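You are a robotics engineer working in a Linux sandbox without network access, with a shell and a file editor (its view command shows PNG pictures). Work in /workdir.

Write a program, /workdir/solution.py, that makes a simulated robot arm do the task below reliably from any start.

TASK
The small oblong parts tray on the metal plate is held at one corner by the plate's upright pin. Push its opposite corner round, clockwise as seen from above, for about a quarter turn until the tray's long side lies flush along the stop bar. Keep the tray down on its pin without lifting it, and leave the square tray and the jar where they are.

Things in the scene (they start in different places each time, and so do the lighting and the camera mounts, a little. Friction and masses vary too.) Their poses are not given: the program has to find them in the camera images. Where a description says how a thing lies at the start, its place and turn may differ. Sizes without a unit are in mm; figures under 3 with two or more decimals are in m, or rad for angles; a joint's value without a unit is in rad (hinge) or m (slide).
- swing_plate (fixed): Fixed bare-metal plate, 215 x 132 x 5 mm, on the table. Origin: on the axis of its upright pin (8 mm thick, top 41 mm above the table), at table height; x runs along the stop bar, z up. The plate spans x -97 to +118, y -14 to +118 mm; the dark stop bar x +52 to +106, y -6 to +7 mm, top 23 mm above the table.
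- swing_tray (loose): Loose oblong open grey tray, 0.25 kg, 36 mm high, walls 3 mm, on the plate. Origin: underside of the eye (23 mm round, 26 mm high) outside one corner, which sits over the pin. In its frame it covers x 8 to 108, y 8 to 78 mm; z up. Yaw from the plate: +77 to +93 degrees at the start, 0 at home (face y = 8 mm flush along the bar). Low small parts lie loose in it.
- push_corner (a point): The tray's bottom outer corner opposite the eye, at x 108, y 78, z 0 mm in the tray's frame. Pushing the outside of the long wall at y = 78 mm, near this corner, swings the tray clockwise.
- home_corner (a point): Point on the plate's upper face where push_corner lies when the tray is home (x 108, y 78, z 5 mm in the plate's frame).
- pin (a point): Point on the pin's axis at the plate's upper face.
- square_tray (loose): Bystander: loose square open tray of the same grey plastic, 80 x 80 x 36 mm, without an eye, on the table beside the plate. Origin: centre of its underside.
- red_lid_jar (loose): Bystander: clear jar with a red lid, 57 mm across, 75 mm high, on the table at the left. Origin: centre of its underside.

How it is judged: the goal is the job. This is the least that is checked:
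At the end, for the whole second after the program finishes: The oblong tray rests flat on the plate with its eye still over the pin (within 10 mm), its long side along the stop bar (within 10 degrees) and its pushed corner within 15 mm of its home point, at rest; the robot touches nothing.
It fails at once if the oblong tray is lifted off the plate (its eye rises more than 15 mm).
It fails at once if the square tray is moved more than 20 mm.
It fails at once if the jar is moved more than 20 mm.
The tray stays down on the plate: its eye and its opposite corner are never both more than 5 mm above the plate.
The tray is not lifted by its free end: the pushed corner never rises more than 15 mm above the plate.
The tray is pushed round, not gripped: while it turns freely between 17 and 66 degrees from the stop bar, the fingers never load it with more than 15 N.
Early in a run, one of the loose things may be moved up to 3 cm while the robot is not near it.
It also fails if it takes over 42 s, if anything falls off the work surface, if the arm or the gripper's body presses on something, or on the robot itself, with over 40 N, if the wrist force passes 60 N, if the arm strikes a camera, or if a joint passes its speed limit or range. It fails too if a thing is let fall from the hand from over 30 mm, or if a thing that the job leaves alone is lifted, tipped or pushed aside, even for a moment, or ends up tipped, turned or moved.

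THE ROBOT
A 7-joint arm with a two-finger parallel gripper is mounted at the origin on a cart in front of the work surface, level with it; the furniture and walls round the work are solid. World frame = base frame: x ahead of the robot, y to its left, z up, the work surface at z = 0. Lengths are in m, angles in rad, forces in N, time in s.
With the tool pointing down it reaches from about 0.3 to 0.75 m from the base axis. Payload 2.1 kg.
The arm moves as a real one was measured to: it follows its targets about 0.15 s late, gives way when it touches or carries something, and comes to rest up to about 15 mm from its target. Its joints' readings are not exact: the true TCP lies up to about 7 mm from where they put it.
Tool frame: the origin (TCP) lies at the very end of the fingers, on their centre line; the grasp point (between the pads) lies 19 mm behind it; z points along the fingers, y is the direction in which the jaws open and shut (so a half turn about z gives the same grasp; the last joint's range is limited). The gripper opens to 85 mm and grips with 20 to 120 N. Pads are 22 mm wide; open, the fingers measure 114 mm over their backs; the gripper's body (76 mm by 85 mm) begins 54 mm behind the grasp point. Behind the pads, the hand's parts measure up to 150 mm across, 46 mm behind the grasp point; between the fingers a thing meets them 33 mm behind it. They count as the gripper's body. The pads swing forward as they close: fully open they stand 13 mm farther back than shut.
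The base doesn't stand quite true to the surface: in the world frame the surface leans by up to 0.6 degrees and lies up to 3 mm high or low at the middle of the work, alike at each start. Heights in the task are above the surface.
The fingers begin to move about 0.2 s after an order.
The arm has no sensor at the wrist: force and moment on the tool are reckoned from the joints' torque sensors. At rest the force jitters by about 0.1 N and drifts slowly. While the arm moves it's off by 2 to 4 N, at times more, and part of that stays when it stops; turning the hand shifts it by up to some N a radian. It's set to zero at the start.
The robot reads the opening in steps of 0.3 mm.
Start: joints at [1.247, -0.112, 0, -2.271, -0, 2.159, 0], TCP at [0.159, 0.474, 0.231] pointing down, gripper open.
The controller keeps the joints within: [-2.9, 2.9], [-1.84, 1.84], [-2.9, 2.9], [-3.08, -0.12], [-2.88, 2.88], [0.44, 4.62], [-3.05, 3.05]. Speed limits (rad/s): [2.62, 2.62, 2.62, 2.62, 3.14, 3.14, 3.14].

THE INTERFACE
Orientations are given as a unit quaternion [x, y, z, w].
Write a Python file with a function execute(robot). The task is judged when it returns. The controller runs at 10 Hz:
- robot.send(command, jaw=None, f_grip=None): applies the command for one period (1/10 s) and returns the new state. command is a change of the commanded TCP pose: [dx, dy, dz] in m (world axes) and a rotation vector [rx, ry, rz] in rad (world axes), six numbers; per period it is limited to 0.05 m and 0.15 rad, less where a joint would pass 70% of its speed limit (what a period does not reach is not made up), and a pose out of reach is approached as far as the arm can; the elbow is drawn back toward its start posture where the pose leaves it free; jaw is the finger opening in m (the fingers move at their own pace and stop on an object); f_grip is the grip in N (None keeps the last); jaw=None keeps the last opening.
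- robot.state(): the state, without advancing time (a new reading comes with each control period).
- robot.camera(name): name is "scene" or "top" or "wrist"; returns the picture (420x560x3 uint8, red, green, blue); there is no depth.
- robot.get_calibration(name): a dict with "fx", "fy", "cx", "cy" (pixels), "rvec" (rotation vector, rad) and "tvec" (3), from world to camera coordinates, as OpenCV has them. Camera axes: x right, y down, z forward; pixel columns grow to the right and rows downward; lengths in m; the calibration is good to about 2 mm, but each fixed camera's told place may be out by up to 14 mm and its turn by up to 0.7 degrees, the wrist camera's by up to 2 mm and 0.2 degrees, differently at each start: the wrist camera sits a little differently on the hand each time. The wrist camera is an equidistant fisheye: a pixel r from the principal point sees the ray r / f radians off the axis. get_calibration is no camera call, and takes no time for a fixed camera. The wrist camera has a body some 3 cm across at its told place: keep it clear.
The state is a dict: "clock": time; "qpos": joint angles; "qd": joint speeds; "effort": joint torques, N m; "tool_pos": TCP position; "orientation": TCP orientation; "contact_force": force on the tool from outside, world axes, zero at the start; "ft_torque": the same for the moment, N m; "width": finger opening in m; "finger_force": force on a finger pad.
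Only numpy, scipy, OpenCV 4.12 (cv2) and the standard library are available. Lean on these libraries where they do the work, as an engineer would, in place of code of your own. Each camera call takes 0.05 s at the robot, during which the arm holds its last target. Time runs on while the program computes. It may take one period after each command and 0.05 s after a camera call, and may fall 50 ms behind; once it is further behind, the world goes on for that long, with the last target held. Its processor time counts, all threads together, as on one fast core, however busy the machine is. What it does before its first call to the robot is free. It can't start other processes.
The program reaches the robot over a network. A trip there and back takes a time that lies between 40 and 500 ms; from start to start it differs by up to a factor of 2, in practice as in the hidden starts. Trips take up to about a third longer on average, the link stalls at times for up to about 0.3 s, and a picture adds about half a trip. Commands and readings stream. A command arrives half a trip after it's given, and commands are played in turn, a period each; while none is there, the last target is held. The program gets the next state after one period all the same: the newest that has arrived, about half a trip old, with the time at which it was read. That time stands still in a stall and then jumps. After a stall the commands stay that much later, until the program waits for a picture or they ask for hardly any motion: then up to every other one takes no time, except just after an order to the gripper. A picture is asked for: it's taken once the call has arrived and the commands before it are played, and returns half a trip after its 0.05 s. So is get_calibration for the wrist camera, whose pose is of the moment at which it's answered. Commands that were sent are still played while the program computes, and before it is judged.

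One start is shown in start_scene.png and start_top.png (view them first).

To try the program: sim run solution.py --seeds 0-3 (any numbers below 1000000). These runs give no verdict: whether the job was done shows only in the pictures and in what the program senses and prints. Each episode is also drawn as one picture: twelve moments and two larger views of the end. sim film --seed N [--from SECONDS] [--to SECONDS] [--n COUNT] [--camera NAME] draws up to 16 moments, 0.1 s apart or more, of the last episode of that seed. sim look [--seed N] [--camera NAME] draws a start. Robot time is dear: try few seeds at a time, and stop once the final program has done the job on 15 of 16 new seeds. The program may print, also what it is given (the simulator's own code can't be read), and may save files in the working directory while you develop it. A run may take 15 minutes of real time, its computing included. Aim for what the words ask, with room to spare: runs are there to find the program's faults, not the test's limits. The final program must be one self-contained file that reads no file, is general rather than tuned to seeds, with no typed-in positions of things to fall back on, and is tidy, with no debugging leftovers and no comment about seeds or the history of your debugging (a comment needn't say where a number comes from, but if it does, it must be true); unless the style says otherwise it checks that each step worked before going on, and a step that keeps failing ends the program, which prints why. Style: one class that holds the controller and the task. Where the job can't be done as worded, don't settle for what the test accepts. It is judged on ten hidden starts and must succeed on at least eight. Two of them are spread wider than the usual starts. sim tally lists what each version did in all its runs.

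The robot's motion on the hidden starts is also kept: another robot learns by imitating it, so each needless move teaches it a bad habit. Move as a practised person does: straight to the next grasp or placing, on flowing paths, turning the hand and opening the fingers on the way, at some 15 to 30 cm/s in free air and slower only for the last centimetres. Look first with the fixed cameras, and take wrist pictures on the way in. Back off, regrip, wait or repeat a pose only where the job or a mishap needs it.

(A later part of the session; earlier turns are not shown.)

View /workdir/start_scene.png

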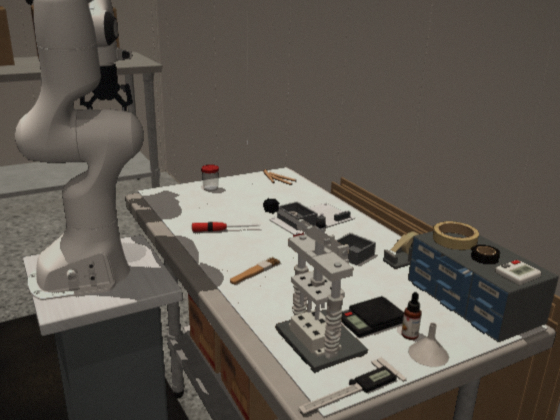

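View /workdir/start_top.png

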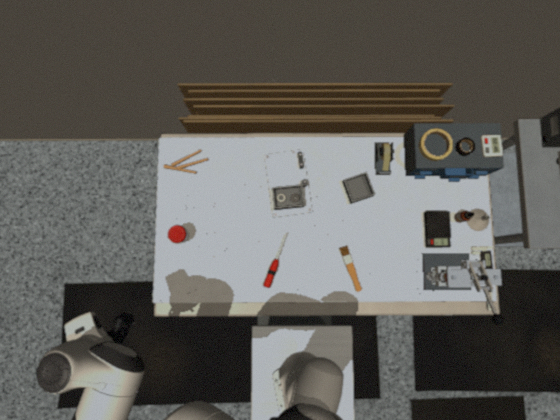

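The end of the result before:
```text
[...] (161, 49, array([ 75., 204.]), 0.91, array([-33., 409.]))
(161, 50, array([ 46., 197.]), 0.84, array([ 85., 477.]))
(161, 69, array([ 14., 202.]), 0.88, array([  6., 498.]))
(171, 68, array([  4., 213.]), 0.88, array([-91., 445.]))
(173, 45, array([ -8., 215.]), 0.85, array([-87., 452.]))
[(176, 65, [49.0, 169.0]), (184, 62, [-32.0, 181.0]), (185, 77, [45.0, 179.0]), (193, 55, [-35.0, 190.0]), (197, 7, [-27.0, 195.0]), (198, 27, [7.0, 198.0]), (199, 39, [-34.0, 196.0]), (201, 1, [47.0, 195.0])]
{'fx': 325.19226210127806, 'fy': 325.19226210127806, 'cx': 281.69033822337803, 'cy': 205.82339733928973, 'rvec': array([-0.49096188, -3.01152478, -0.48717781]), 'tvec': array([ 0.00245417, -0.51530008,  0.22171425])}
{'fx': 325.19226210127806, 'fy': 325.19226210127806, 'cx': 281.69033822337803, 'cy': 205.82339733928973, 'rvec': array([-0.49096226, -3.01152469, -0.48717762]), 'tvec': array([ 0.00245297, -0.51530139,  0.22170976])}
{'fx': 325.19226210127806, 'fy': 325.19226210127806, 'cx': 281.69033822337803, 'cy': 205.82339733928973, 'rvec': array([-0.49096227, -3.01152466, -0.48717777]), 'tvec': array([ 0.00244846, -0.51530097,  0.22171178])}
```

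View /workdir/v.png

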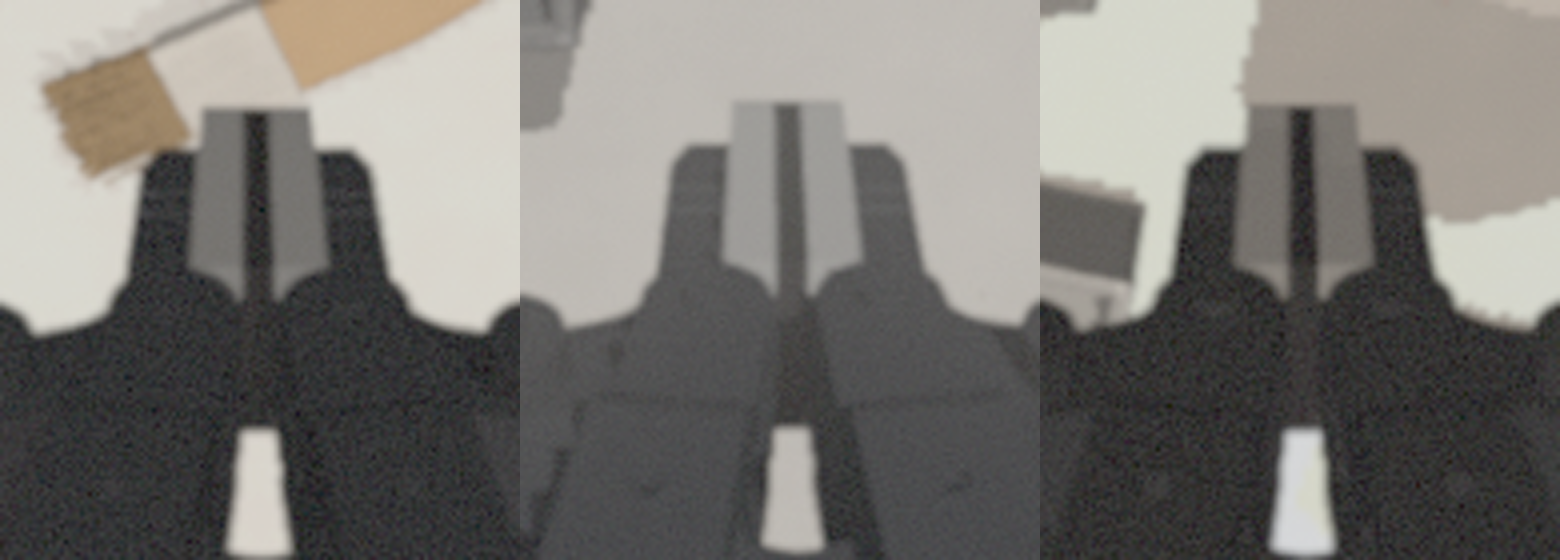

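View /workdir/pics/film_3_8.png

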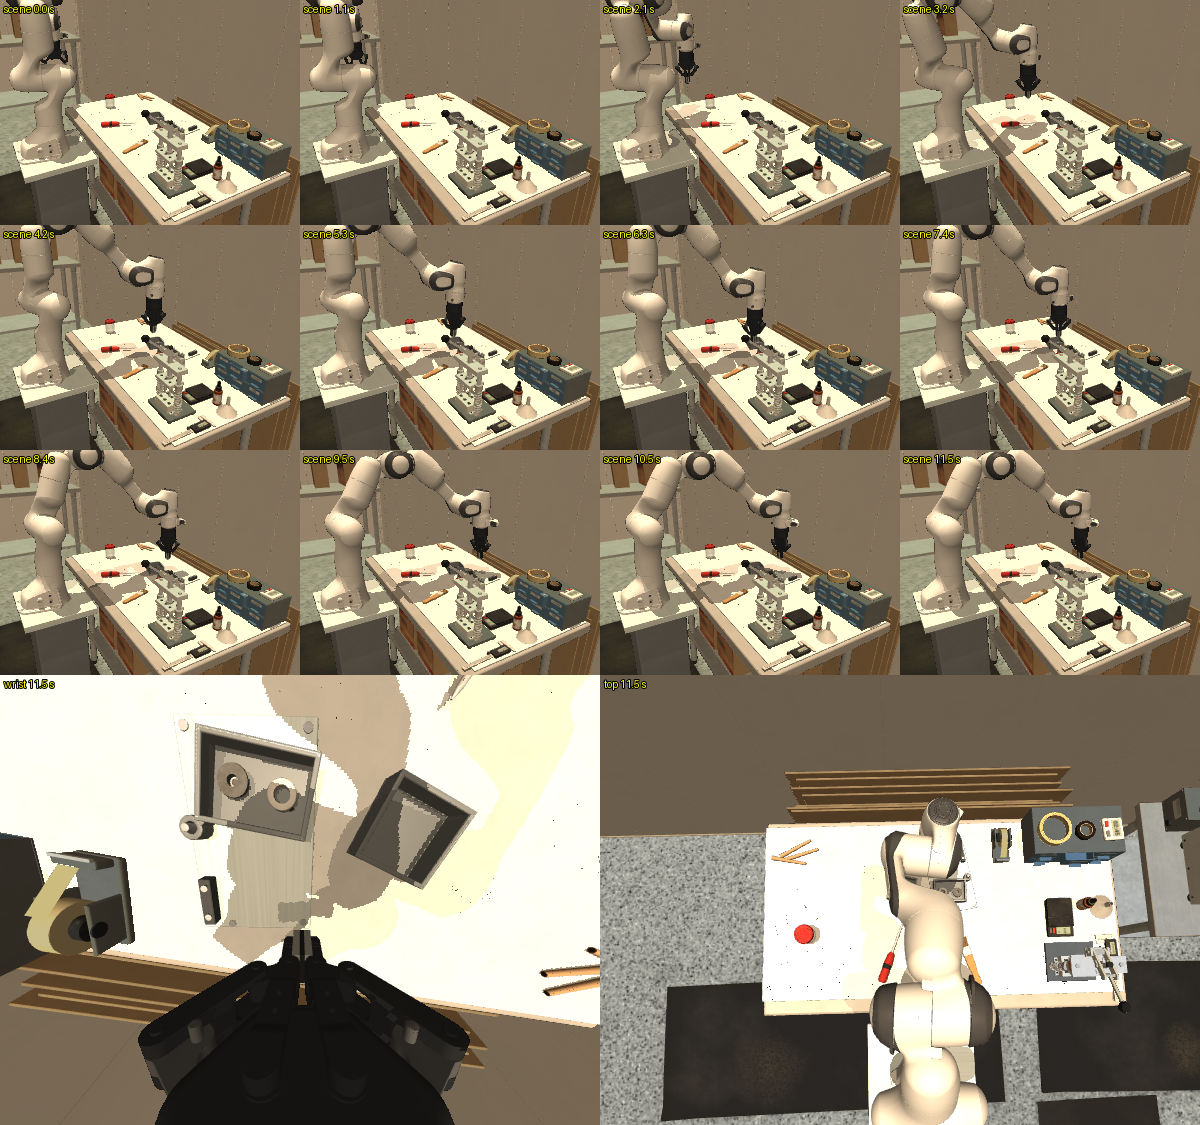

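```bash
cd /workdir; cat > solution.py <<'E'
"""Swing the oblong tray clockwise about its pin until it lies along the stop bar.

The top camera finds the tray roughly and a wrist picture on the way in fixes
it. The shut fingers go down behind the long wall, follow the corner's arc until
they feel the stop, and rise; a last wrist picture checks the result. The hand
does not turn during the push: its narrow side faces outward, so it needs little
more room than the tray's own corner.
"""
from collections import namedtuple

import cv2
import numpy as np
from scipy import fft, optimize
from scipy.spatial.transform import Rotation

# Parts: (x0, x1, y0, y1) in their own frames, heights above the table.
TRAY = (0.008, 0.108, 0.008, 0.078)
TRAY_INSIDE = (0.011, 0.105, 0.011, 0.075)
BAR = (0.052, 0.106, -0.006, 0.007)
EYE_RADIUS, PIN_RADIUS = 0.0115, 0.004
PLATE_Z, BAR_Z, EYE_Z, RIM_Z = 0.005, 0.023, 0.031, 0.041

# The push.
CONTACT = np.array([0.084, TRAY[3]])        # pushed point, in the tray's frame
FINGER_EDGE = np.array([-0.012, 0.009])     # from there to the TCP, in the plate's axes
PUSH_Z, CLEAR_Z, CHECK_Z, LOOK_Z = 0.021, 0.060, 0.100, 0.135
RUN_UP = 0.014                              # gap to the wall while going down
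SLOW_ZONE, OVERTRAVEL = 0.006, 0.022        # before and past the expected stop
STOP_FORCE, BUMP_FORCE = 4.0, 10.0
FLUSH = np.radians(2.5)
ATTEMPTS = 3

# Motion.
PERIOD, ACCELERATION, TRIM_GAIN, TRIM_LIMIT = 0.1, 0.5, 0.07, 0.018
FREE_SPEED, NEAR_SPEED, PUSH_SPEED, TOUCH_SPEED, STOP_SPEED = 0.28, 0.18, 0.10, 0.05, 0.015

# Vision.
TOP_CORNER, TOP_CELL, TOP_SHAPE = np.array([0.18, -0.576]), 0.003, (224, 384)
TOP_YAWS = np.radians(np.arange(0, 360, 5))
TOP_SWINGS = np.arange(13, 22)              # tray yaw from the plate, in steps of TOP_YAWS
WRIST_CELL, WRIST_SIZE = 0.0008, 500
MIN_TOP_SCORE, MIN_WRIST_SCORE = 1.1, 0.4

Camera = namedtuple("Camera", "lens rotation position fisheye")     # rotation: camera to world
Layout = namedtuple("Layout", "x y z plate_yaw tray_yaw")           # x, y, z: the pin's foot


class StepFailed(Exception):
    """A step did not work; the message says why."""


def turn(points, angle):
    """Turn 2D points about the origin."""
    c, s = np.cos(angle), np.sin(angle)
    return np.asarray(points) @ np.array([[c, s], [-s, c]])


def corners(box):
    x0, x1, y0, y1 = box
    return np.array([[x0, y0], [x1, y0], [x1, y1], [x0, y1]])


def circle(radius, angles):
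    return radius * np.c_[np.cos(angles), np.sin(angles)]


def box_edges(box, z, step=0.006):
    """Samples along a level rectangle, as rows of x, y, z and the normal's direction."""
    rows, start = [], corners(box)
    for side, (a, b) in enumerate(zip(start, np.roll(start, -1, axis=0))):
        n = round(np.linalg.norm(b - a) / step)
        rows += [[*(a + (b - a) * (i + 0.5) / n), z, (side - 1) * np.pi / 2] for i in range(n)]
    return np.array(rows)


def round_edges(radius, z, angles):
    """Samples along a level circle, in the form of box_edges."""
    return np.c_[circle(radius, angles), np.full(len(angles), z), angles]


def plan_view(image, camera, corner, cell, shape, z):
    """Log brightness of a picture laid on the level plane z; rows run along x, columns along y."""
    grid = np.moveaxis(np.indices(shape), 0, -1) * cell + corner
    rays = (np.dstack([grid, np.full(shape, z)]) - camera.position) @ camera.rotation.as_matrix()
    if camera.fisheye:
        off_axis = np.hypot(rays[..., 0], rays[..., 1]) + 1e-9
        scale = np.arctan2(off_axis, rays[..., 2]) / off_axis
    else:
        scale = 1 / rays[..., 2]
    u = camera.lens["fx"] * rays[..., 0] * scale + camera.lens["cx"]
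    v = camera.lens["fy"] * rays[..., 1] * scale + camera.lens["cy"]
    grey = np.log(image.mean(axis=2, dtype=np.float32) + 10)
    return cv2.remap(grey, np.float32(u), np.float32(v), cv2.INTER_LINEAR,
                     borderMode=cv2.BORDER_REPLICATE)


def edge_field(view, blur, floor):
    """Gradient that levels off at length one, so faint edges count about as much as strong ones."""
    gradient = np.dstack(np.gradient(cv2.GaussianBlur(view, (0, 0), blur)))
    return gradient / np.sqrt((gradient ** 2).sum(axis=2, keepdims=True) + floor ** 2)


def shape_filters(polygons):
    """Spectra of a filled shape at each of TOP_YAWS, scaled by the length of its outline."""
    half, fine = 50, 4
    outline = sum(cv2.arcLength(np.float32(p), True) for p in polygons) / TOP_CELL
    masks = np.zeros((len(TOP_YAWS), *TOP_SHAPE), np.float32)
    for mask, yaw in zip(masks, TOP_YAWS):
        drawing = np.zeros((2 * half * fine,) * 2, np.float32)
        for polygon in polygons:
            pixels = (turn(polygon, yaw) / TOP_CELL + half + 0.5) * fine - 0.5
            cv2.fillPoly(drawing, [np.int32(np.round(pixels[:, ::-1]))], 1 / outline)
        mask[:2 * half, :2 * half] = cv2.resize(drawing, (2 * half,) * 2, interpolation=cv2.INTER_AREA)
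    return np.conj(fft.rfft2(np.roll(masks, (-half, -half), axis=(1, 2))))


class TraySwinger:
    """The controller and the task."""

    def __init__(self, robot):
        self.robot = robot
        full_turn = np.linspace(0, 2 * np.pi, 16, endpoint=False)
        self.tray_filters = shape_filters([corners(TRAY), circle(EYE_RADIUS, full_turn)])
        self.bar_filters = shape_filters([corners(BAR)])
        self.tray_edges = np.vstack([
            box_edges(TRAY, RIM_Z), box_edges(TRAY_INSIDE, RIM_Z),
            round_edges(EYE_RADIUS, EYE_Z, np.radians(np.linspace(100, 350, 16))),
            round_edges(PIN_RADIUS, RIM_Z, full_turn[::2])])
        self.bar_edges = box_edges(BAR, BAR_Z, step=0.004)
        self.state = self.target = self.heading = None
        self.wrist_mount = None             # the wrist camera in the tool frame
        self.trim = np.zeros(3)             # added to the targets to cancel the arm's offset

    # ---------------------------------------------------------------- task

    def run(self):
        self.state = self.robot.state()
        self.target = np.array(self.state["tool_pos"])
        self.heading = Rotation.from_quat(self.state["orientation"])
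        self.mount_wrist_camera()
        layout = self.retry(self.locate_from_top)
        self.go_to_look(layout)
        layout = self.retry(self.locate_from_wrist, layout)
        for _ in range(ATTEMPTS):
            if self.state["width"] > 0.005:
                raise StepFailed("the fingers did not shut")
            layout, outcome = self.push(layout)
            self.withdraw(layout)
            layout = self.retry(self.locate_from_wrist, layout)
            swing = layout.tray_yaw - layout.plate_yaw
            print(f"{outcome}; the tray lies {np.degrees(swing):.1f} degrees from the bar")
            if abs(swing) < FLUSH:
                return
        raise StepFailed(f"the tray is not along the bar after {ATTEMPTS} pushes")

    @staticmethod
    def retry(step, *arguments):
        for _ in range(ATTEMPTS - 1):
            try:
                return step(*arguments)
            except StepFailed as reason:
                print(f"trying again: {reason}")
        return step(*arguments)

    @staticmethod
    def push_point(layout, tray_yaw, z, gap=0.0):
        """Where the TCP is when the fingers stand a gap off the wall of a tray at tray_yaw."""
        offset = turn(CONTACT + [0, gap], tray_yaw) + turn(FINGER_EDGE, layout.plate_yaw)
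        return np.array(layout[:3]) + [*offset, z]

    @staticmethod
    def hand_heading(layout):
        """Pointing down, with the jaws' line along the bar and the camera on the bar's side."""
        return Rotation.from_euler("xz", [np.pi, layout.plate_yaw + np.pi / 2])

    def go_to_look(self, layout):
        above = self.push_point(layout, layout.tray_yaw, LOOK_Z, RUN_UP)
        self.follow([(above, FREE_SPEED)], self.hand_heading(layout))

    def push(self, layout):
        """Go down behind the wall and round to the stop; returns the expected layout and what was felt."""
        start, home = layout.tray_yaw, layout.plate_yaw
        way_down = [(self.push_point(layout, start, CLEAR_Z + 0.015, RUN_UP), NEAR_SPEED),
                    (self.push_point(layout, start, RIM_Z, RUN_UP), NEAR_SPEED)]
        way_down += [(self.push_point(layout, start, PUSH_Z + 0.008 * (1 - np.sin(a)),
                                      RUN_UP - 0.008 * (1 - np.cos(a))), PUSH_SPEED - 0.03 * a)
                     for a in np.linspace(0, np.pi / 2, 5)]
        slow_from = min(start, home + SLOW_ZONE / CONTACT[0])
        arc = [(self.push_point(layout, yaw, PUSH_Z), TOUCH_SPEED if start - yaw < 0.05 else PUSH_SPEED)
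               for yaw in np.linspace(start, slow_from, 40)]
        press = [(self.push_point(layout, home, PUSH_Z, -OVERTRAVEL), STOP_SPEED)]

        expected_stop = self.push_point(layout, home, PUSH_Z)
        outward = np.array([*turn([0, 1], home), 0])
        resting = np.array(self.state["contact_force"])
        free_forces = [resting @ outward]

        def feel():
            force = self.state["contact_force"]
            if (self.state["tool_pos"] - expected_stop) @ outward > SLOW_ZONE:
                free_forces.append(force @ outward)
            elif force @ outward - np.median(free_forces[-8:]) > STOP_FORCE:
                return "felt the stop"
            if np.linalg.norm(force - resting) > BUMP_FORCE:
                return "met something on the way"
            return None

        outcome = self.follow(way_down + arc + press, self.hand_heading(layout), feel, trimmed=True)
        return layout._replace(tray_yaw=self.yaw_reached(layout)), outcome or "felt no stop"

    def yaw_reached(self, layout):
        """The tray's yaw if it stands against the fingers."""
        yaws = np.linspace(layout.plate_yaw, layout.tray_yaw, 60)
        points = np.array([self.push_point(layout, yaw, PUSH_Z) for yaw in yaws])
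        return yaws[np.linalg.norm(points - self.state["tool_pos"], axis=1).argmin()]

    def withdraw(self, layout):
        """Ease off the wall, so as not to drag it up, and rise."""
        away = np.array([*turn([0, 1], layout.tray_yaw), 0])
        off = self.state["tool_pos"] + 0.007 * away
        off[2] = max(off[2], layout.z + PUSH_Z)
        top = off + 0.006 * away
        top[2] = layout.z + CHECK_Z
        self.follow([(off, PUSH_SPEED), (off + 0.003 * away + [0, 0, 0.006], PUSH_SPEED),
                     (top, NEAR_SPEED)], self.heading)

    # -------------------------------------------------------------- motion

    def follow(self, legs, heading, feel=None, trimmed=False):
        """Run through legs of (point, speed limit) without stopping, turning to heading on the way.

        Ends early, with feel's answer, once that gives one. If trimmed, the
        arm's sideways offset from the path is steered out as it goes.
        """
        path, times = self.time_path(self.target - self.trim, legs)
        first_heading = self.heading
        twist = (heading * first_heading.inv()).as_rotvec()
        turn_time = min(times[-1], 0.5 + 3 * np.linalg.norm(twist))
        for t in np.arange(PERIOD, times[-1] + PERIOD, PERIOD):
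            point = np.array([np.interp(t, times, axis) for axis in path.T])
            share = 0.5 - 0.5 * np.cos(np.pi * min(1.0, t / turn_time))
            self.command(point + self.trim, Rotation.from_rotvec(share * twist) * first_heading)
            if trimmed:
                errors = path - self.state["tool_pos"]
                error = errors[np.linalg.norm(errors, axis=1).argmin()]
                self.trim = np.clip(self.trim + TRIM_GAIN * error, -TRIM_LIMIT, TRIM_LIMIT)
            if feel and (answer := feel()):
                return answer
        return None

    @staticmethod
    def time_path(start, legs):
        """Points about half a millimetre apart and the time at each, from rest to rest."""
        path, limits = [start], [0.0]
        for end, speed in legs:
            n = int(np.linalg.norm(end - path[-1]) / 0.0005) + 1
            path += list(np.linspace(path[-1], end, n + 1)[1:])
            limits += [speed] * n
        limits[-1] = 0.0
        steps = np.linalg.norm(np.diff(path, axis=0), axis=1)
        gained = 2 * ACCELERATION * np.r_[0, np.cumsum(steps)]
        squared = np.minimum.accumulate(np.square(limits) - gained) + gained
        squared = np.minimum.accumulate((squared + gained)[::-1])[::-1] - gained
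        speeds = np.sqrt(np.maximum(squared, 1e-6))
        return np.array(path), np.r_[0, np.cumsum(2 * steps / (speeds[:-1] + speeds[1:]))]

    def command(self, target, heading):
        change = np.r_[target - self.target, (heading * self.heading.inv()).as_rotvec()]
        self.state = self.robot.send(change, jaw=0.0, f_grip=20.0)
        self.target, self.heading = target, heading

    # -------------------------------------------------------------- vision

    def told_camera(self, name):
        lens = self.robot.get_calibration(name)
        rotation = Rotation.from_rotvec(lens["rvec"]).inv()
        return Camera(lens, rotation, -rotation.apply(lens["tvec"]), name == "wrist")

    def mount_wrist_camera(self):
        """Note, with the arm at rest, how the wrist camera sits on the hand."""
        camera, state = self.told_camera("wrist"), self.robot.state()
        to_tool = Rotation.from_quat(state["orientation"]).inv()
        self.wrist_mount = camera._replace(rotation=to_tool * camera.rotation,
                                           position=to_tool.apply(camera.position - state["tool_pos"]))

    def locate_from_top(self):
        """Search the whole table for the dark tray and the dark bar about a common pin."""
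        view = plan_view(self.robot.camera("top"), self.told_camera("top"),
                         TOP_CORNER, TOP_CELL, TOP_SHAPE, EYE_Z)
        field = edge_field(view, blur=0.6, floor=0.06)
        # The divergence summed over a shape is the edge strength summed along its outline.
        spectrum = fft.rfft2(np.gradient(field[..., 0], axis=0) + np.gradient(field[..., 1], axis=1))
        trays = fft.irfft2(self.tray_filters * spectrum, TOP_SHAPE)
        bars = fft.irfft2(self.bar_filters * spectrum, TOP_SHAPE)
        found = []
        for k, bar in enumerate(bars):
            swings = (k + TOP_SWINGS) % len(TOP_YAWS)
            scores = trays[swings].max(axis=0) + 0.8 * cv2.dilate(bar, np.ones((3, 3)))
            i, j = np.unravel_index(scores.argmax(), TOP_SHAPE)
            found.append((scores[i, j], i, j, TOP_YAWS[k], TOP_YAWS[TOP_SWINGS[trays[swings, i, j].argmax()]]))
        score, i, j, plate_yaw, swing = max(found)
        if score < MIN_TOP_SCORE:
            raise StepFailed(f"the top camera does not show the tray and the bar (match {score:.2f})")
        return Layout(*(TOP_CORNER + TOP_CELL * np.array([i, j])), 0.0, plate_yaw, plate_yaw + swing)

    def locate_from_wrist(self, guess):
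        image = self.robot.camera("wrist")
        self.state = self.robot.state()
        tool = Rotation.from_quat(self.state["orientation"])
        camera = self.wrist_mount._replace(
            rotation=tool * self.wrist_mount.rotation,
            position=tool.apply(self.wrist_mount.position) + self.state["tool_pos"])
        layout, score = self.fit_edges(image, camera, guess)
        if score < MIN_WRIST_SCORE:
            raise StepFailed(f"the wrist camera does not show the tray and the bar (match {score:.2f})")
        return layout

    def fit_edges(self, image, camera, guess):
        """Fit the edges of rim, eye, pin and bar to a wrist picture; returns the layout and its match."""
        middle = guess[:2] + turn([0.01, 0.04], guess.plate_yaw)
        corner = middle - WRIST_CELL * WRIST_SIZE / 2
        view = plan_view(image, camera, corner, WRIST_CELL, (WRIST_SIZE,) * 2, RIM_Z)
        soft, sharp = edge_field(view, blur=1.5, floor=0.025), edge_field(view, blur=0.7, floor=0.04)
        lens_xy, lens_z = camera.position[:2], camera.position[2]

        def match(field, edges, pins, z, yaw):
            """Mean edge strength across the model's edges, for each of the pin places."""
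            parallax = ((lens_z - RIM_Z) / (lens_z - z - edges[:, 2]))[:, None]
            offsets = np.reshape(pins, (-1, 1, 2)) + turn(edges[:, :2], yaw) - lens_xy
            cells = np.float32((lens_xy + offsets * parallax - corner) / WRIST_CELL)
            samples = cv2.remap(field, cells[..., 1], cells[..., 0], cv2.INTER_LINEAR)
            return np.abs(np.einsum("pek,ek->pe", samples, circle(1, edges[:, 3] + yaw))).mean(axis=1)

        units = np.array([0.001, 0.001, 0.003, 0.015, 0.015])

        def cost(scaled):
            x, y, z, plate_yaw, tray_yaw = scaled * units
            return (0.01 * (z / 0.01) ** 2
                    - 0.75 * match(sharp, self.tray_edges, (x, y), z, tray_yaw)[0]
                    - 0.25 * match(sharp, self.bar_edges, (x, y), z, plate_yaw)[0])

        shifts = np.arange(-0.04, 0.0401, 0.002)
        pins = np.dstack(np.meshgrid(shifts, shifts)).reshape(-1, 2) + guess[:2]
        plate_yaws = guess.plate_yaw + np.radians(np.arange(-10, 10.1, 1.0))
        starts = []
        for tray_yaw in guess.tray_yaw + np.radians(np.arange(-18, 18.1, 2.0)):
            scores = match(soft, self.tray_edges[::2], pins, guess.z, tray_yaw)
            starts.append((scores.max(), *pins[scores.argmax()], tray_yaw))
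        fits = []
        for _, x, y, tray_yaw in sorted(starts)[-3:]:
            plate_yaw = max(plate_yaws, key=lambda yaw: match(soft, self.bar_edges, (x, y), guess.z, yaw)[0])
            first = np.array([x, y, guess.z, plate_yaw, tray_yaw]) / units
            fits.append(optimize.minimize(cost, first, method="Nelder-Mead", options=dict(
                initial_simplex=np.vstack([first, first + np.eye(5)]), xatol=0.1, fatol=1e-3)))
        best = min(fits, key=lambda fit: fit.fun)
        return Layout(*(best.x * units)), -best.fun


def execute(robot):
    try:
        TraySwinger(robot).run()
    except StepFailed as reason:
        print(f"Stopped: {reason}")
E
cat > vis.py <<'E'
import cv2,numpy as np
from solution import *
def draw(T,im,cam,L,k=2):
    o=cv2.resize((255*(im[...,::-1]/255)**.7).astype('u1'),None,fx=k,fy=k,interpolation=2); al=[]
    for e,a,col in((T.tray_edges,L.tray_yaw,(0,0,255)),(T.bar_edges,L.plate_yaw,(0,255,0))):
        P=np.c_[turn(e[:,:2],a)+L[:2],e[:,2]+L.z]; r=(P-cam.position)@cam.rotation.as_matrix()
        h=np.hypot(r[:,0],r[:,1]); s=np.arctan2(h,r[:,2])/h
        for u,v in zip(cam.lens['fx']*r[:,0]*s+cam.lens['cx'],cam.lens['fy']*r[:,1]*s+cam.lens['cy']):
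            p=(int((u+.5)*k),int((v+.5)*k)); cv2.rectangle(o,(p[0]-1,p[1]-1),p,col,-1); al.append(p)
    c=(np.min(al,0)+np.max(al,0))//2
    return cv2.getRectSubPix(o,(520,440),(float(c[0]),float(c[1])))
def fmt(L): return f'{L.x*1e3:.1f} {L.y*1e3:.1f} {L.z*1e3:.1f} plate {np.degrees(L.plate_yaw):.1f} tray {np.degrees(L.tray_yaw):.1f}'
E
cat > t1.py <<'E'
import pickle,glob,time
from vis import *
T=TraySwinger(None); rows=[]
for f in sorted(glob.glob('data/p1_*')):
    d=pickle.load(open(f,'rb')); b=d['b']; row=[]
    def cam(c):
        r=Rotation.from_rotvec(c['rvec']).inv(); return Camera(c,r,-r.apply(c['tvec']),True)
    c0=cam(d['cw']); t=Rotation.from_quat(d['s0']['orientation']).inv(); mr=t*c0.rotation; mp=t.apply(c0.position-d['s0']['tool_pos'])
    for im,c,sa,sb in d['pics']:
        t=Rotation.from_quat(sa['orientation']); C=c0._replace(rotation=t*mr,position=t.apply(mp)+sa['tool_pos'])
        t0=time.process_time(); L,s=T.fit_edges(im,C,Layout(b[1],b[2],0,b[3],b[4])); print(fmt(L),round(s,3),round(time.process_time()-t0,3))
        row.append(draw(T,im,C,L))
    rows.append(np.hstack([row[0],row[2],row[3]]))
    lg=d['log']; print('bias',[np.round((s['tool_pos']-p)*1e3,1) for p,s in ((lg[32][0],d['pics'][0][2]),(lg[32][0],d['pics'][1][2]),(lg[43][0],d['pics'][2][3]),(lg[-1][0],d['pics'][3][3]))])
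cv2.imwrite('v.png',np.vstack(rows))
E
OMP_NUM_THREADS=1 python3 t1.py
```

View /workdir/v.png

```text
472.7 -317.5 -3.9 plate 0.3 tray 83.1 0.906 0.155
472.7 -312.2 -3.1 plate -0.3 tray 83.5 0.88 0.155
473.0 -311.8 -1.0 plate 0.0 tray 83.5 0.904 0.153
471.3 -318.0 0.4 plate 0.4 tray 83.1 0.732 0.15
bias [array([-5.8,  2.7,  1. ]), array([-5.4,  1.9, -0.7]), array([-5. ,  0.8,  0.8]), array([ 1.5, -1.3, -1.7])]
579.4 -23.3 1.5 plate 4.6 tray 86.6 0.824 0.153
578.1 -22.1 -0.2 plate 4.0 tray 86.7 0.835 0.148
577.6 -21.7 1.0 plate 4.3 tray 86.3 0.837 0.155
575.9 -27.5 -0.8 plate 3.0 tray 86.1 0.667 0.154
bias [array([-6.5, -2.7,  0.9]), array([-6.2, -1.9,  0.5]), array([-3.5, -2. , -1.1]), array([ 1.7, -0. , -1.3])]
595.4 -165.5 2.9 plate 9.3 tray 92.1 0.851 0.149
593.9 -163.5 3.0 plate 9.2 tray 91.7 0.862 0.15
591.6 -163.3 4.5 plate 9.3 tray 90.6 0.86 0.153
594.9 -168.4 1.1 plate 9.3 tray 90.0 0.713 0.156
bias [array([-7.3, -0.3,  1. ]), array([-6.2, -0.3,  0.1]), array([-4.6, -0.8, -1.7]), array([ 1.8,  0.1, -1.5])]
```

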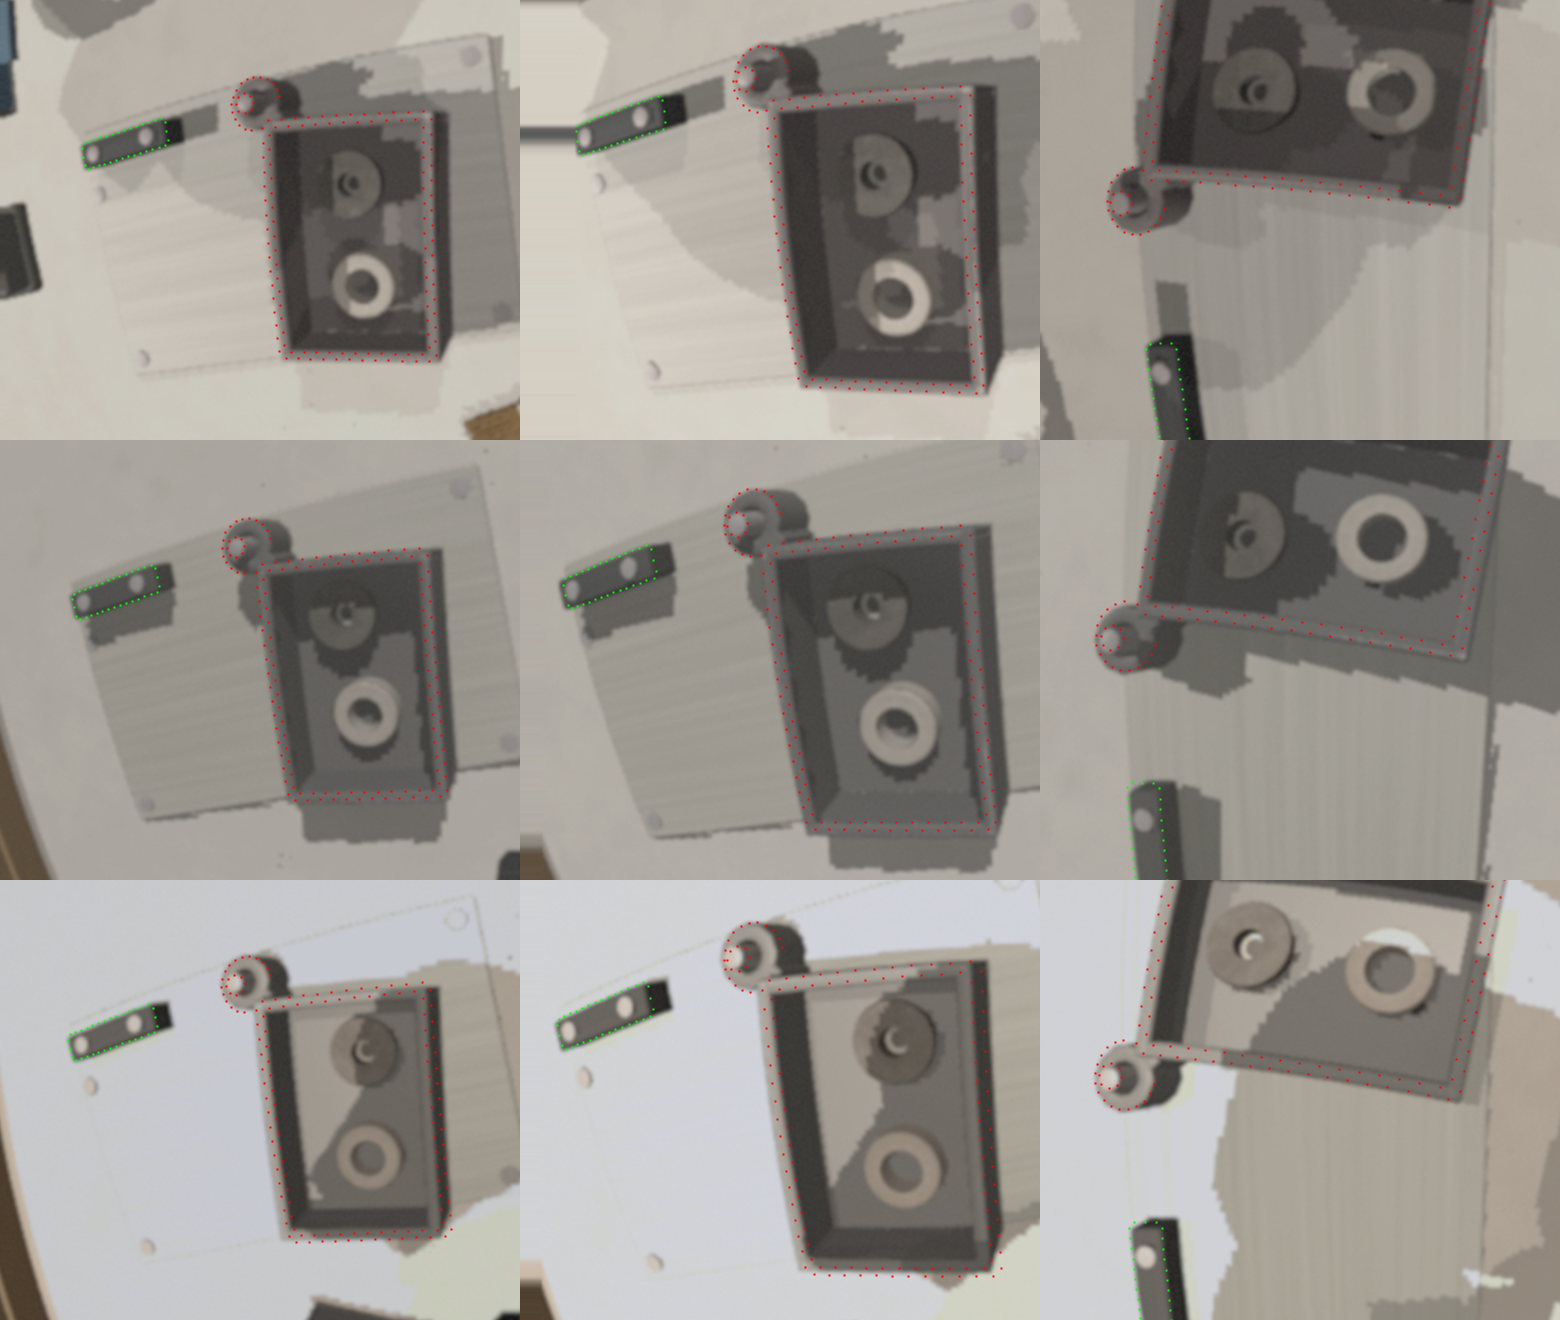

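```bash
cd /workdir; python3 - <<'E'
s=open('solution.py').read()
s=s.replace('''        start, home = layout.tray_yaw, layout.plate_yaw
''','''        start, home = layout.tray_yaw, layout.plate_yaw
        self.trim = np.clip(self.target - self.state["tool_pos"], -TRIM_LIMIT, TRIM_LIMIT)
''')
s=s.replace('''    def locate_from_wrist(self, guess):
''','''    def locate_from_wrist(self, guess):
        for _ in range(COAST_PERIODS):      # the arm runs late: let it arrive
            self.command(self.target, self.heading)
''')
s=s.replace('''FREE_SPEED, NEAR''','''COAST_PERIODS = 2
FREE_SPEED, NEAR''',1)
# polarity and foot edges
s=s.replace('''def box_edges(box, z, step=0.006):
    """Samples along a level rectangle, as rows of x, y, z and the normal's direction."""''','''def box_edges(box, z, step=0.006, sense=0.0):
    """Samples along a level rectangle: rows of x, y, z, the outward normal's angle and sense.

    sense, from -1 to 1, is how surely the outer side is the brighter one.
    """''')
s=s.replace("z, (side - 1) * np.pi / 2] for","z, (side - 1) * np.pi / 2, sense] for")
s=s.replace("np.full(len(angles), z), angles]","np.full(len(angles), z), angles, np.zeros(len(angles))]")
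s=s.replace("box_edges(TRAY_INSIDE, RIM_Z),","box_edges(TRAY_INSIDE, RIM_Z, sense=0.4),")
s=s.replace("self.bar_edges = box_edges(BAR, BAR_Z, step=0.004)","self.foot_edges = box_edges(TRAY, PLATE_Z, sense=0.4)\n        self.bar_edges = box_edges(BAR, BAR_Z, step=0.004, sense=0.4)")
s=s.replace('''            return np.abs(np.einsum("pek,ek->pe", samples, circle(1, edges[:, 3] + yaw))).mean(axis=1)
''','''            across = np.einsum("pek,ek->pe", samples, circle(1, edges[:, 3] + yaw))
            return ((1 - edges[:, 4]) * np.abs(across) + edges[:, 4] * across).mean(axis=1)

        to_lens = turn(lens_xy - guess[:2], -guess.tray_yaw) - self.foot_edges[:, :2]
        in_sight = (to_lens * circle(1, self.foot_edges[:, 3])).sum(axis=1) > 0.015
        tray_edges = np.vstack([self.tray_edges, self.foot_edges[in_sight]])
''')
s=s.replace("match(sharp, self.tray_edges,","match(sharp, tray_edges,").replace("match(soft, self.tray_edges[::2]","match(soft, tray_edges[::2]")
s=s.replace("sense, from -1 to 1,","sense, from 0 to 1,")
open('solution.py','w').write(s)
E
OMP_NUM_THREADS=1 python3 t1.py
cat > hook.py <<'E'


import pickle, time
class Dev(TraySwinger):
    def command(self, target, heading):
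        super().command(target, heading); self.log.append((self.phase, target.copy(), self.trim.copy(), self.state))
    def push(self, layout):
        self.phase='push'; return super().push(layout)
    def withdraw(self, layout):
        self.phase='wd'; return super().withdraw(layout)
    def fit_edges(self, image, camera, guess):
        r=super().fit_edges(image,camera,guess)
        self.fits.append((image,(camera.lens,camera.rotation.as_quat(),camera.position),tuple(guess),tuple(r[0]),r[1],self.state)); return r
def execute(robot):
    T=Dev(robot); T.log=[]; T.fits=[]; T.phase='go'
    try: T.run()
    except StepFailed as e: print('Stopped',e)
    n='data/r_%d.pkl'%int(time.time()*1000)
    pickle.dump((T.log,T.fits),open(n,'wb')); print(n)
E
cat > an.py <<'E'
import pickle,glob,sys
from vis import *
np.set_printoptions(precision=1,suppress=True,linewidth=200)
T=TraySwinger(None); N=int(sys.argv[1]); verbose=len(sys.argv)>2; ims=[]
for f in sorted(glob.glob('data/r_*'))[-N:]:
    log,fits=pickle.load(open(f,'rb')); print(f)
    for im,c,g,L,sc,st in fits:
        L=Layout(*L); print('  ',fmt(L),round(sc,2),'| guess',fmt(Layout(*g)),'qd',np.abs(st['qd']).max().round(3),'t',st['clock'])
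        ims.append(cv2.resize(draw(T,im,Camera(c[0],Rotation.from_quat(c[1]),c[2],True),L),None,fx=.8,fy=.8,interpolation=3))
    L=Layout(*fits[0][3]); loc=lambda p:np.r_[turn(p[:2]-L[:2],-L.plate_yaw),p[2]-L.z]*1e3
    P=np.array([loc(s['tool_pos']) for ph,t,tr,s in log if ph!='go']); F=np.array([np.r_[turn(s['contact_force'][:2],-L.plate_yaw),s['contact_force'][2]] for ph,t,tr,s in log if ph!='go'])
    low=P[:,2]<30; e=low&(P[:,0]>50); k=np.where(e)[0][P[e,1].argmin()]
    print('   end',P[k],'Fmax',F[e,1].max().round(1),'z min',P[:,2].min().round(1),'z med',np.median(P[low,2]).round(1),'outer y',P[low,1].max().round(1))
    if verbose:
        for ph,t,tr,s in log:
            if ph!='go': print(ph,round(s['clock'],2),loc(t-tr),loc(s['tool_pos']),tr*1e3,np.r_[turn(s['contact_force'][:2],-L.plate_yaw),s['contact_force'][2]],round(s['finger_force'],1),np.degrees((Rotation.from_quat(s['orientation'])*T.hand_heading(L).inv()).as_rotvec()))
while len(ims)%4: ims.append(ims[0]*0)
cv2.imwrite('v.png',np.vstack([np.hstack(ims[i:i+4]) for i in range(0,len(ims),4)]))
E
cat solution.py hook.py > dev.py; sim run dev.py --seeds 0; python3 an.py 1 v
```

View /workdir/v.png

```text
472.5 -317.5 -3.8 plate 0.4 tray 83.0 0.902 0.197
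472.5 -312.3 -2.9 plate -0.3 tray 83.4 0.877 0.187
472.8 -311.8 -0.9 plate 0.1 tray 83.4 0.889 0.18
470.1 -318.4 -1.2 plate 5.5 tray 82.3 0.651 0.167
bias [array([-5.8,  2.7,  1. ]), array([-5.4,  1.9, -0.7]), array([-5. ,  0.8,  0.8]), array([ 1.5, -1.3, -1.7])]
579.4 -23.4 1.4 plate 4.6 tray 86.6 0.829 0.177
578.0 -22.1 -0.0 plate 4.0 tray 86.6 0.833 0.183
577.5 -21.7 1.0 plate 4.3 tray 86.3 0.834 0.189
575.9 -27.4 -0.1 plate 9.8 tray 86.1 0.601 0.164
bias [array([-6.5, -2.7,  0.9]), array([-6.2, -1.9,  0.5]), array([-3.5, -2. , -1.1]), array([ 1.7, -0. , -1.3])]
597.3 -166.0 -0.0 plate 9.7 tray 90.1 0.875 0.188
595.4 -164.4 0.8 plate 9.7 tray 90.1 0.885 0.183
595.6 -163.3 0.8 plate 9.7 tray 90.3 0.875 0.18
595.0 -168.4 0.8 plate 14.5 tray 90.0 0.63 0.158
bias [array([-7.3, -0.3,  1. ]), array([-6.2, -0.3,  0.1]), array([-4.6, -0.8, -1.7]), array([ 1.8,  0.1, -1.5])]
seed 0: ran (10.73 s, 0.42 s of it while the program computed)
  peaks (forces smoothed over 0.04 s; joint_speed as a share of its limit): {'wrist_N': 6.98, 'joint_speed': 0.23}
  printed:
    felt the stop; the tray lies 0.6 degrees from the bar
    data/r_1799219469323.pkl
seed 0 drawn, picture: /workdir/pics/film_5_0.png
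1 run
data/r_1799219469323.pkl
   535.2 -171.2 3.0 plate 351.9 tray 442.8 0.81 | guess 531.0 -171.0 0.0 plate 355.0 tray 440.0 qd 0.198 t 3.575
   533.4 -175.9 3.9 plate 352.7 tray 353.2 0.77 | guess 535.2 -171.2 3.0 plate 351.9 tray 351.9 qd 0.011 t 9.25
   end [77.5 84.8 20.4] Fmax 6.3 z min 19.0 z med 21.6 outer y 124.1
push 3.83 [-111.3   94.1  129.6] [-111.4   93.5  132.7] [ 5.8 -0.1 -0.2] [-3.2 -0.1 -0.5] 0.0 [-0.3  1.   2.5]
push 3.92 [-110.5   93.8  122. ] [-111.4   93.5  132.7] [ 5.8 -0.1 -0.2] [-3.3  0.1 -0.6] 0.0 [-0.3  1.   2.5]
push 4.03 [-109.1   93.2  109.5] [-111.6   93.9  132.2] [ 5.8 -0.  -0.2] [-3.6  0.5  0.1] 0.0 [-0.2  1.   2.4]
push 4.13 [-107.3   92.4   92.5] [-111.2   94.   129.4] [ 5.8  0.  -0.3] [-2.6 -0.1  0.9] 0.0 [-0.1  1.1  2.1]
push 4.23 [-105.3   91.5   74.6] [-110.2   94.   121.5] [ 5.8  0.  -0.3] [-1.6  0.2  1.1] 0.0 [0.1 1.  1.6]
push 4.32 [-105.3   91.5   56.9] [-109.7   93.9  110.1] [ 5.8 -0.  -0.3] [-2.1  0.6 -0.8] 0.0 [0.2 1.  1.1]
push 4.42 [-105.3   91.5   43.2] [-108.9   93.3   91.4] [ 5.8 -0.1 -0.3] [-2.4  0.6 -0.8] 0.0 [0.2 1.1 0.5]
push 4.53 [-105.3   91.5   33. ] [-107.9   92.8   70.9] [ 5.9 -0.1 -0.3] [-1.7 -0.3  0.6] 0.0 [ 0.1  1.3 -0. ]
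push 4.63 [-103.8   91.5   24.5] [-107.9   92.5   52.7] [ 6.1 -0.3 -0.3] [-2.8  0.3 -0.4] 0.0 [-0.1  1.4 -0.3]
push 4.72 [-98.7  91.6  21.3] [-108.5   92.1   38.9] [ 6.2 -0.3 -0.2] [-2.5  0.6 -0.5] 0.0 [-0.3  1.5 -0.3]
push 4.83 [-93.7  91.7  21. ] [-107.9   91.8   27.8] [ 6.4 -0.4 -0.2] [-2.6  0.2 -1.2] 0.0 [-0.3  1.5 -0.4]
push 4.93 [-89.4  93.6  21. ] [-104.3   91.6   22.7] [ 6.6 -0.5 -0.2] [-2.8  0.7 -1.6] 0.0 [-0.3  1.3 -0.4]
push 5.03 [-84.8  97.5  21. ] [-97.6  91.4  21.8] [ 6.7 -0.5 -0.2] [-2.6 -0.1 -1.1] 0.0 [-0.3  1.1 -0.4]
push 5.12 [-77.1 103.3  21. ] [-91.7  91.8  22.5] [ 6.7 -0.5 -0.2] [-3.4 -0.2 -1.4] 0.4 [-0.4  0.7 -0.4]
push 5.23 [-68.6 108.6  21. ] [-86.3  95.6  22.6] [ 6.7 -0.5 -0.3] [-3.6 -1.2 -0.1] 0.2 [-0.3  0.4  0. ]
push 5.33 [-59.7 113.2  21. ] [-79.8 100.2  23.3] [ 6.7 -0.4 -0.4] [-3.8 -0.1 -2. ] 0.2 [-0.3  0.1  0.5]
push 5.43 [-50.5 117.   21. ] [-70.8 105.6  23.9] [ 6.6 -0.4 -0.6] [-3.  -1.  -0.9] 0.2 [-0.3 -0.4  1.1]
push 5.53 [-40.9 119.9  21. ] [-60.8 110.8  24. ] [ 6.6 -0.3 -0.8] [-2.6 -0.8 -1. ] 0.2 [-0.4 -0.9  1.4]
push 5.63 [-31.1 122.   21. ] [-51.1 115.1  23.7] [ 6.6 -0.2 -1. ] [-3.8  0.1 -0.7] 0.2 [-0.4 -1.1  1.4]
push 5.73 [-21.2 123.2  21. ] [-41.6 118.4  23.5] [ 6.5 -0.1 -1.2] [-2.2 -0.9  0.2] 0.2 [-0.4 -1.1  1.4]
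push 5.82 [-11.2 123.6  21. ] [-33.6 120.6  23.3] [ 6.5  0.  -1.4] [-3.4  0.6 -0.7] 0.2 [-0.3 -1.1  1.3]
push 5.93 [ -1.2 123.1  21. ] [-22.2 122.9  23. ] [ 6.5  0.1 -1.5] [-2.5 -0.  -0.8] 0.2 [-0.2 -1.2  1.3]
push 6.03 [  8.7 121.7  21. ] [-12.4 123.9  22.8] [ 6.5  0.1 -1.7] [-2.9  1.  -0.8] 0.2 [-0.2 -1.2  1.2]
push 6.12 [ 18.4 119.5  21. ] [ -3.3 124.1  22.5] [ 6.5  0.1 -1.8] [-3.1  1.1 -1.6] 0.2 [-0.1 -1.2  1.1]
push 6.23 [ 27.9 116.4  21. ] [  7.5 123.4  22.2] [ 6.5  0.  -1.9] [-2.4 -0.1 -1.1] 0.2 [-0.  -1.2  1. ]
push 6.32 [ 37.1 112.6  21. ] [ 15.6 122.2  22. ] [ 6.5 -0.1 -2. ] [-2.6  1.1 -0.5] 0.2 [ 0.1 -1.2  0.8]
push 6.43 [ 46.  107.9  21. ] [ 26.4 119.6  21.7] [ 6.4 -0.2 -2.1] [-2.7  0.7 -0.1] 0.2 [ 0.2 -1.2  0.5]
push 6.53 [ 54.4 102.4  21. ] [ 35.5 116.4  21.5] [ 6.4 -0.3 -2.1] [-3.   0.4 -0. ] 0.2 [ 0.2 -1.2  0.3]
push 6.63 [61.9 96.6 21. ] [ 44.5 112.1  21.5] [ 6.2 -0.5 -2.1] [-3.2  1.4  0.1] 0.3 [ 0.2 -1.2  0.1]
push 6.73 [66.1 92.9 21. ] [ 53.2 107.   21.5] [ 6.1 -0.7 -2.2] [-2.6  1.8 -0.3] 0.3 [ 0.1 -1.2 -0.2]
push 6.83 [66.5 91.3 21. ] [ 61.4 101.2  21.4] [ 6.  -0.8 -2.2] [-3.4  1.6 -0.7] 0.3 [ 0.1 -1.2 -0.5]
push 6.93 [66.8 89.8 21. ] [68.  95.7 21.1] [ 5.8 -1.  -2.2] [-2.7  1.8  0.6] 0.3 [ 0.  -1.1 -0.8]
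push 7.03 [67.1 88.3 21. ] [71.4 92.5 20.1] [ 5.6 -1.1 -2.2] [-2.7  1.  -0.2] 0.4 [ 0.1 -1.1 -0.9]
push 7.13 [67.4 86.9 21. ] [72.7 91.5 19.2] [ 5.3 -1.2 -2.2] [-3.4  1.9  0.4] 0.5 [ 0.1 -1.  -0.9]
push 7.22 [67.8 85.4 21. ] [72.9 91.2 19. ] [ 4.9 -1.2 -2.1] [-3.   2.3  0.2] 0.5 [ 0.1 -1.  -0.8]
push 7.33 [68.1 83.9 21. ] [73.1 90.1 19.1] [ 4.4 -1.2 -1.9] [-2.3  2.1 -0.8] 0.5 [ 0.1 -1.  -0.7]
push 7.42 [68.4 82.5 21. ] [73.5 89.3 19.1] [ 4.  -1.2 -1.8] [-1.5  2.4 -1.5] 0.7 [ 0.2 -1.1 -0.7]
push 7.53 [68.7 81.  21. ] [74.1 88.6 19.1] [ 3.5 -1.3 -1.7] [ 0.2  3.5 -1.7] 1.2 [ 0.3 -1.1 -0.7]
push 7.63 [69.  79.5 21. ] [74.7 87.9 19.2] [ 3.1 -1.3 -1.5] [ 0.9  4.3 -2.1] 1.4 [ 0.3 -1.2 -0.7]
push 7.73 [69.3 78.1 21. ] [75.3 87.1 19.4] [ 2.6 -1.3 -1.4] [ 1.7  5.1 -2.4] 1.6 [ 0.4 -1.2 -0.7]
push 7.83 [69.6 76.6 21. ] [76.  86.3 19.7] [ 2.  -1.4 -1.3] [ 2.4  5.5 -2.3] 1.9 [ 0.4 -1.3 -0.7]
wd 7.92 [71.  79.2 20.9] [76.5 85.7 20. ] [ 1.4 -1.4 -1.2] [ 3.1  6.3 -2.4] 2.1 [ 0.5 -1.3 -0.7]
wd 8.03 [73.5 86.3 21. ] [77.2 84.9 20.3] [ 1.4 -1.4 -1.2] [ 3.6  6.1 -2.4] 2.4 [ 0.5 -1.4 -0.8]
wd 8.13 [76.  94.5 23.3] [77.5 84.8 20.4] [ 1.4 -1.4 -1.2] [ 2.6  4.8 -2.4] 1.7 [ 0.5 -1.4 -0.7]
wd 8.23 [76.  96.6 33.8] [76.5 85.2 19.9] [ 1.4 -1.4 -1.2] [-1.4  0.4 -0.3] 0.0 [ 0.4 -1.2 -0.3]
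wd 8.32 [76.  97.2 49.2] [76.3 88.7 19.9] [ 1.4 -1.4 -1.2] [-2.2 -1.1  0.2] 0.0 [ 0.5 -1.1  0.2]
wd 8.43 [76.  98.  67.2] [78.8 95.1 22.5] [ 1.4 -1.4 -1.2] [-2.8  0.3 -0.7] 0.0 [ 0.6 -1.1  0.6]
wd 8.52 [76.  98.6 82.8] [82.4 98.  29.3] [ 1.4 -1.4 -1.2] [-1.9  0.6 -1.6] 0.0 [ 0.6 -1.2  0.8]
wd 8.63 [76.  99.  93.4] [86.1 98.7 46.7] [ 1.4 -1.4 -1.2] [-2.2 -0.3 -2.2] 0.0 [ 0.6 -1.3  0.9]
wd 8.72 [76.  99.3 99. ] [87.1 99.4 65. ] [ 1.4 -1.4 -1.2] [-1.5  0.4 -0.2] 0.0 [ 0.7 -1.3  0.9]
wd 8.82 [ 76.   99.3 100. ] [86.2 99.9 81.4] [ 1.4 -1.4 -1.2] [-2.4  1.1 -0.3] 0.0 [ 0.8 -1.3  0.9]
wd 8.93 [ 76.   99.3 100. ] [ 84.6 100.2  94.5] [ 1.4 -1.4 -1.2] [-2.6  0.2  0.3] 0.0 [ 0.8 -1.1  0.9]
wd 9.03 [ 76.   99.3 100. ] [ 83.7 100.1  98. ] [ 1.4 -1.4 -1.2] [-2.8 -0.7  0.3] 0.0 [ 0.8 -1.   0.9]
```

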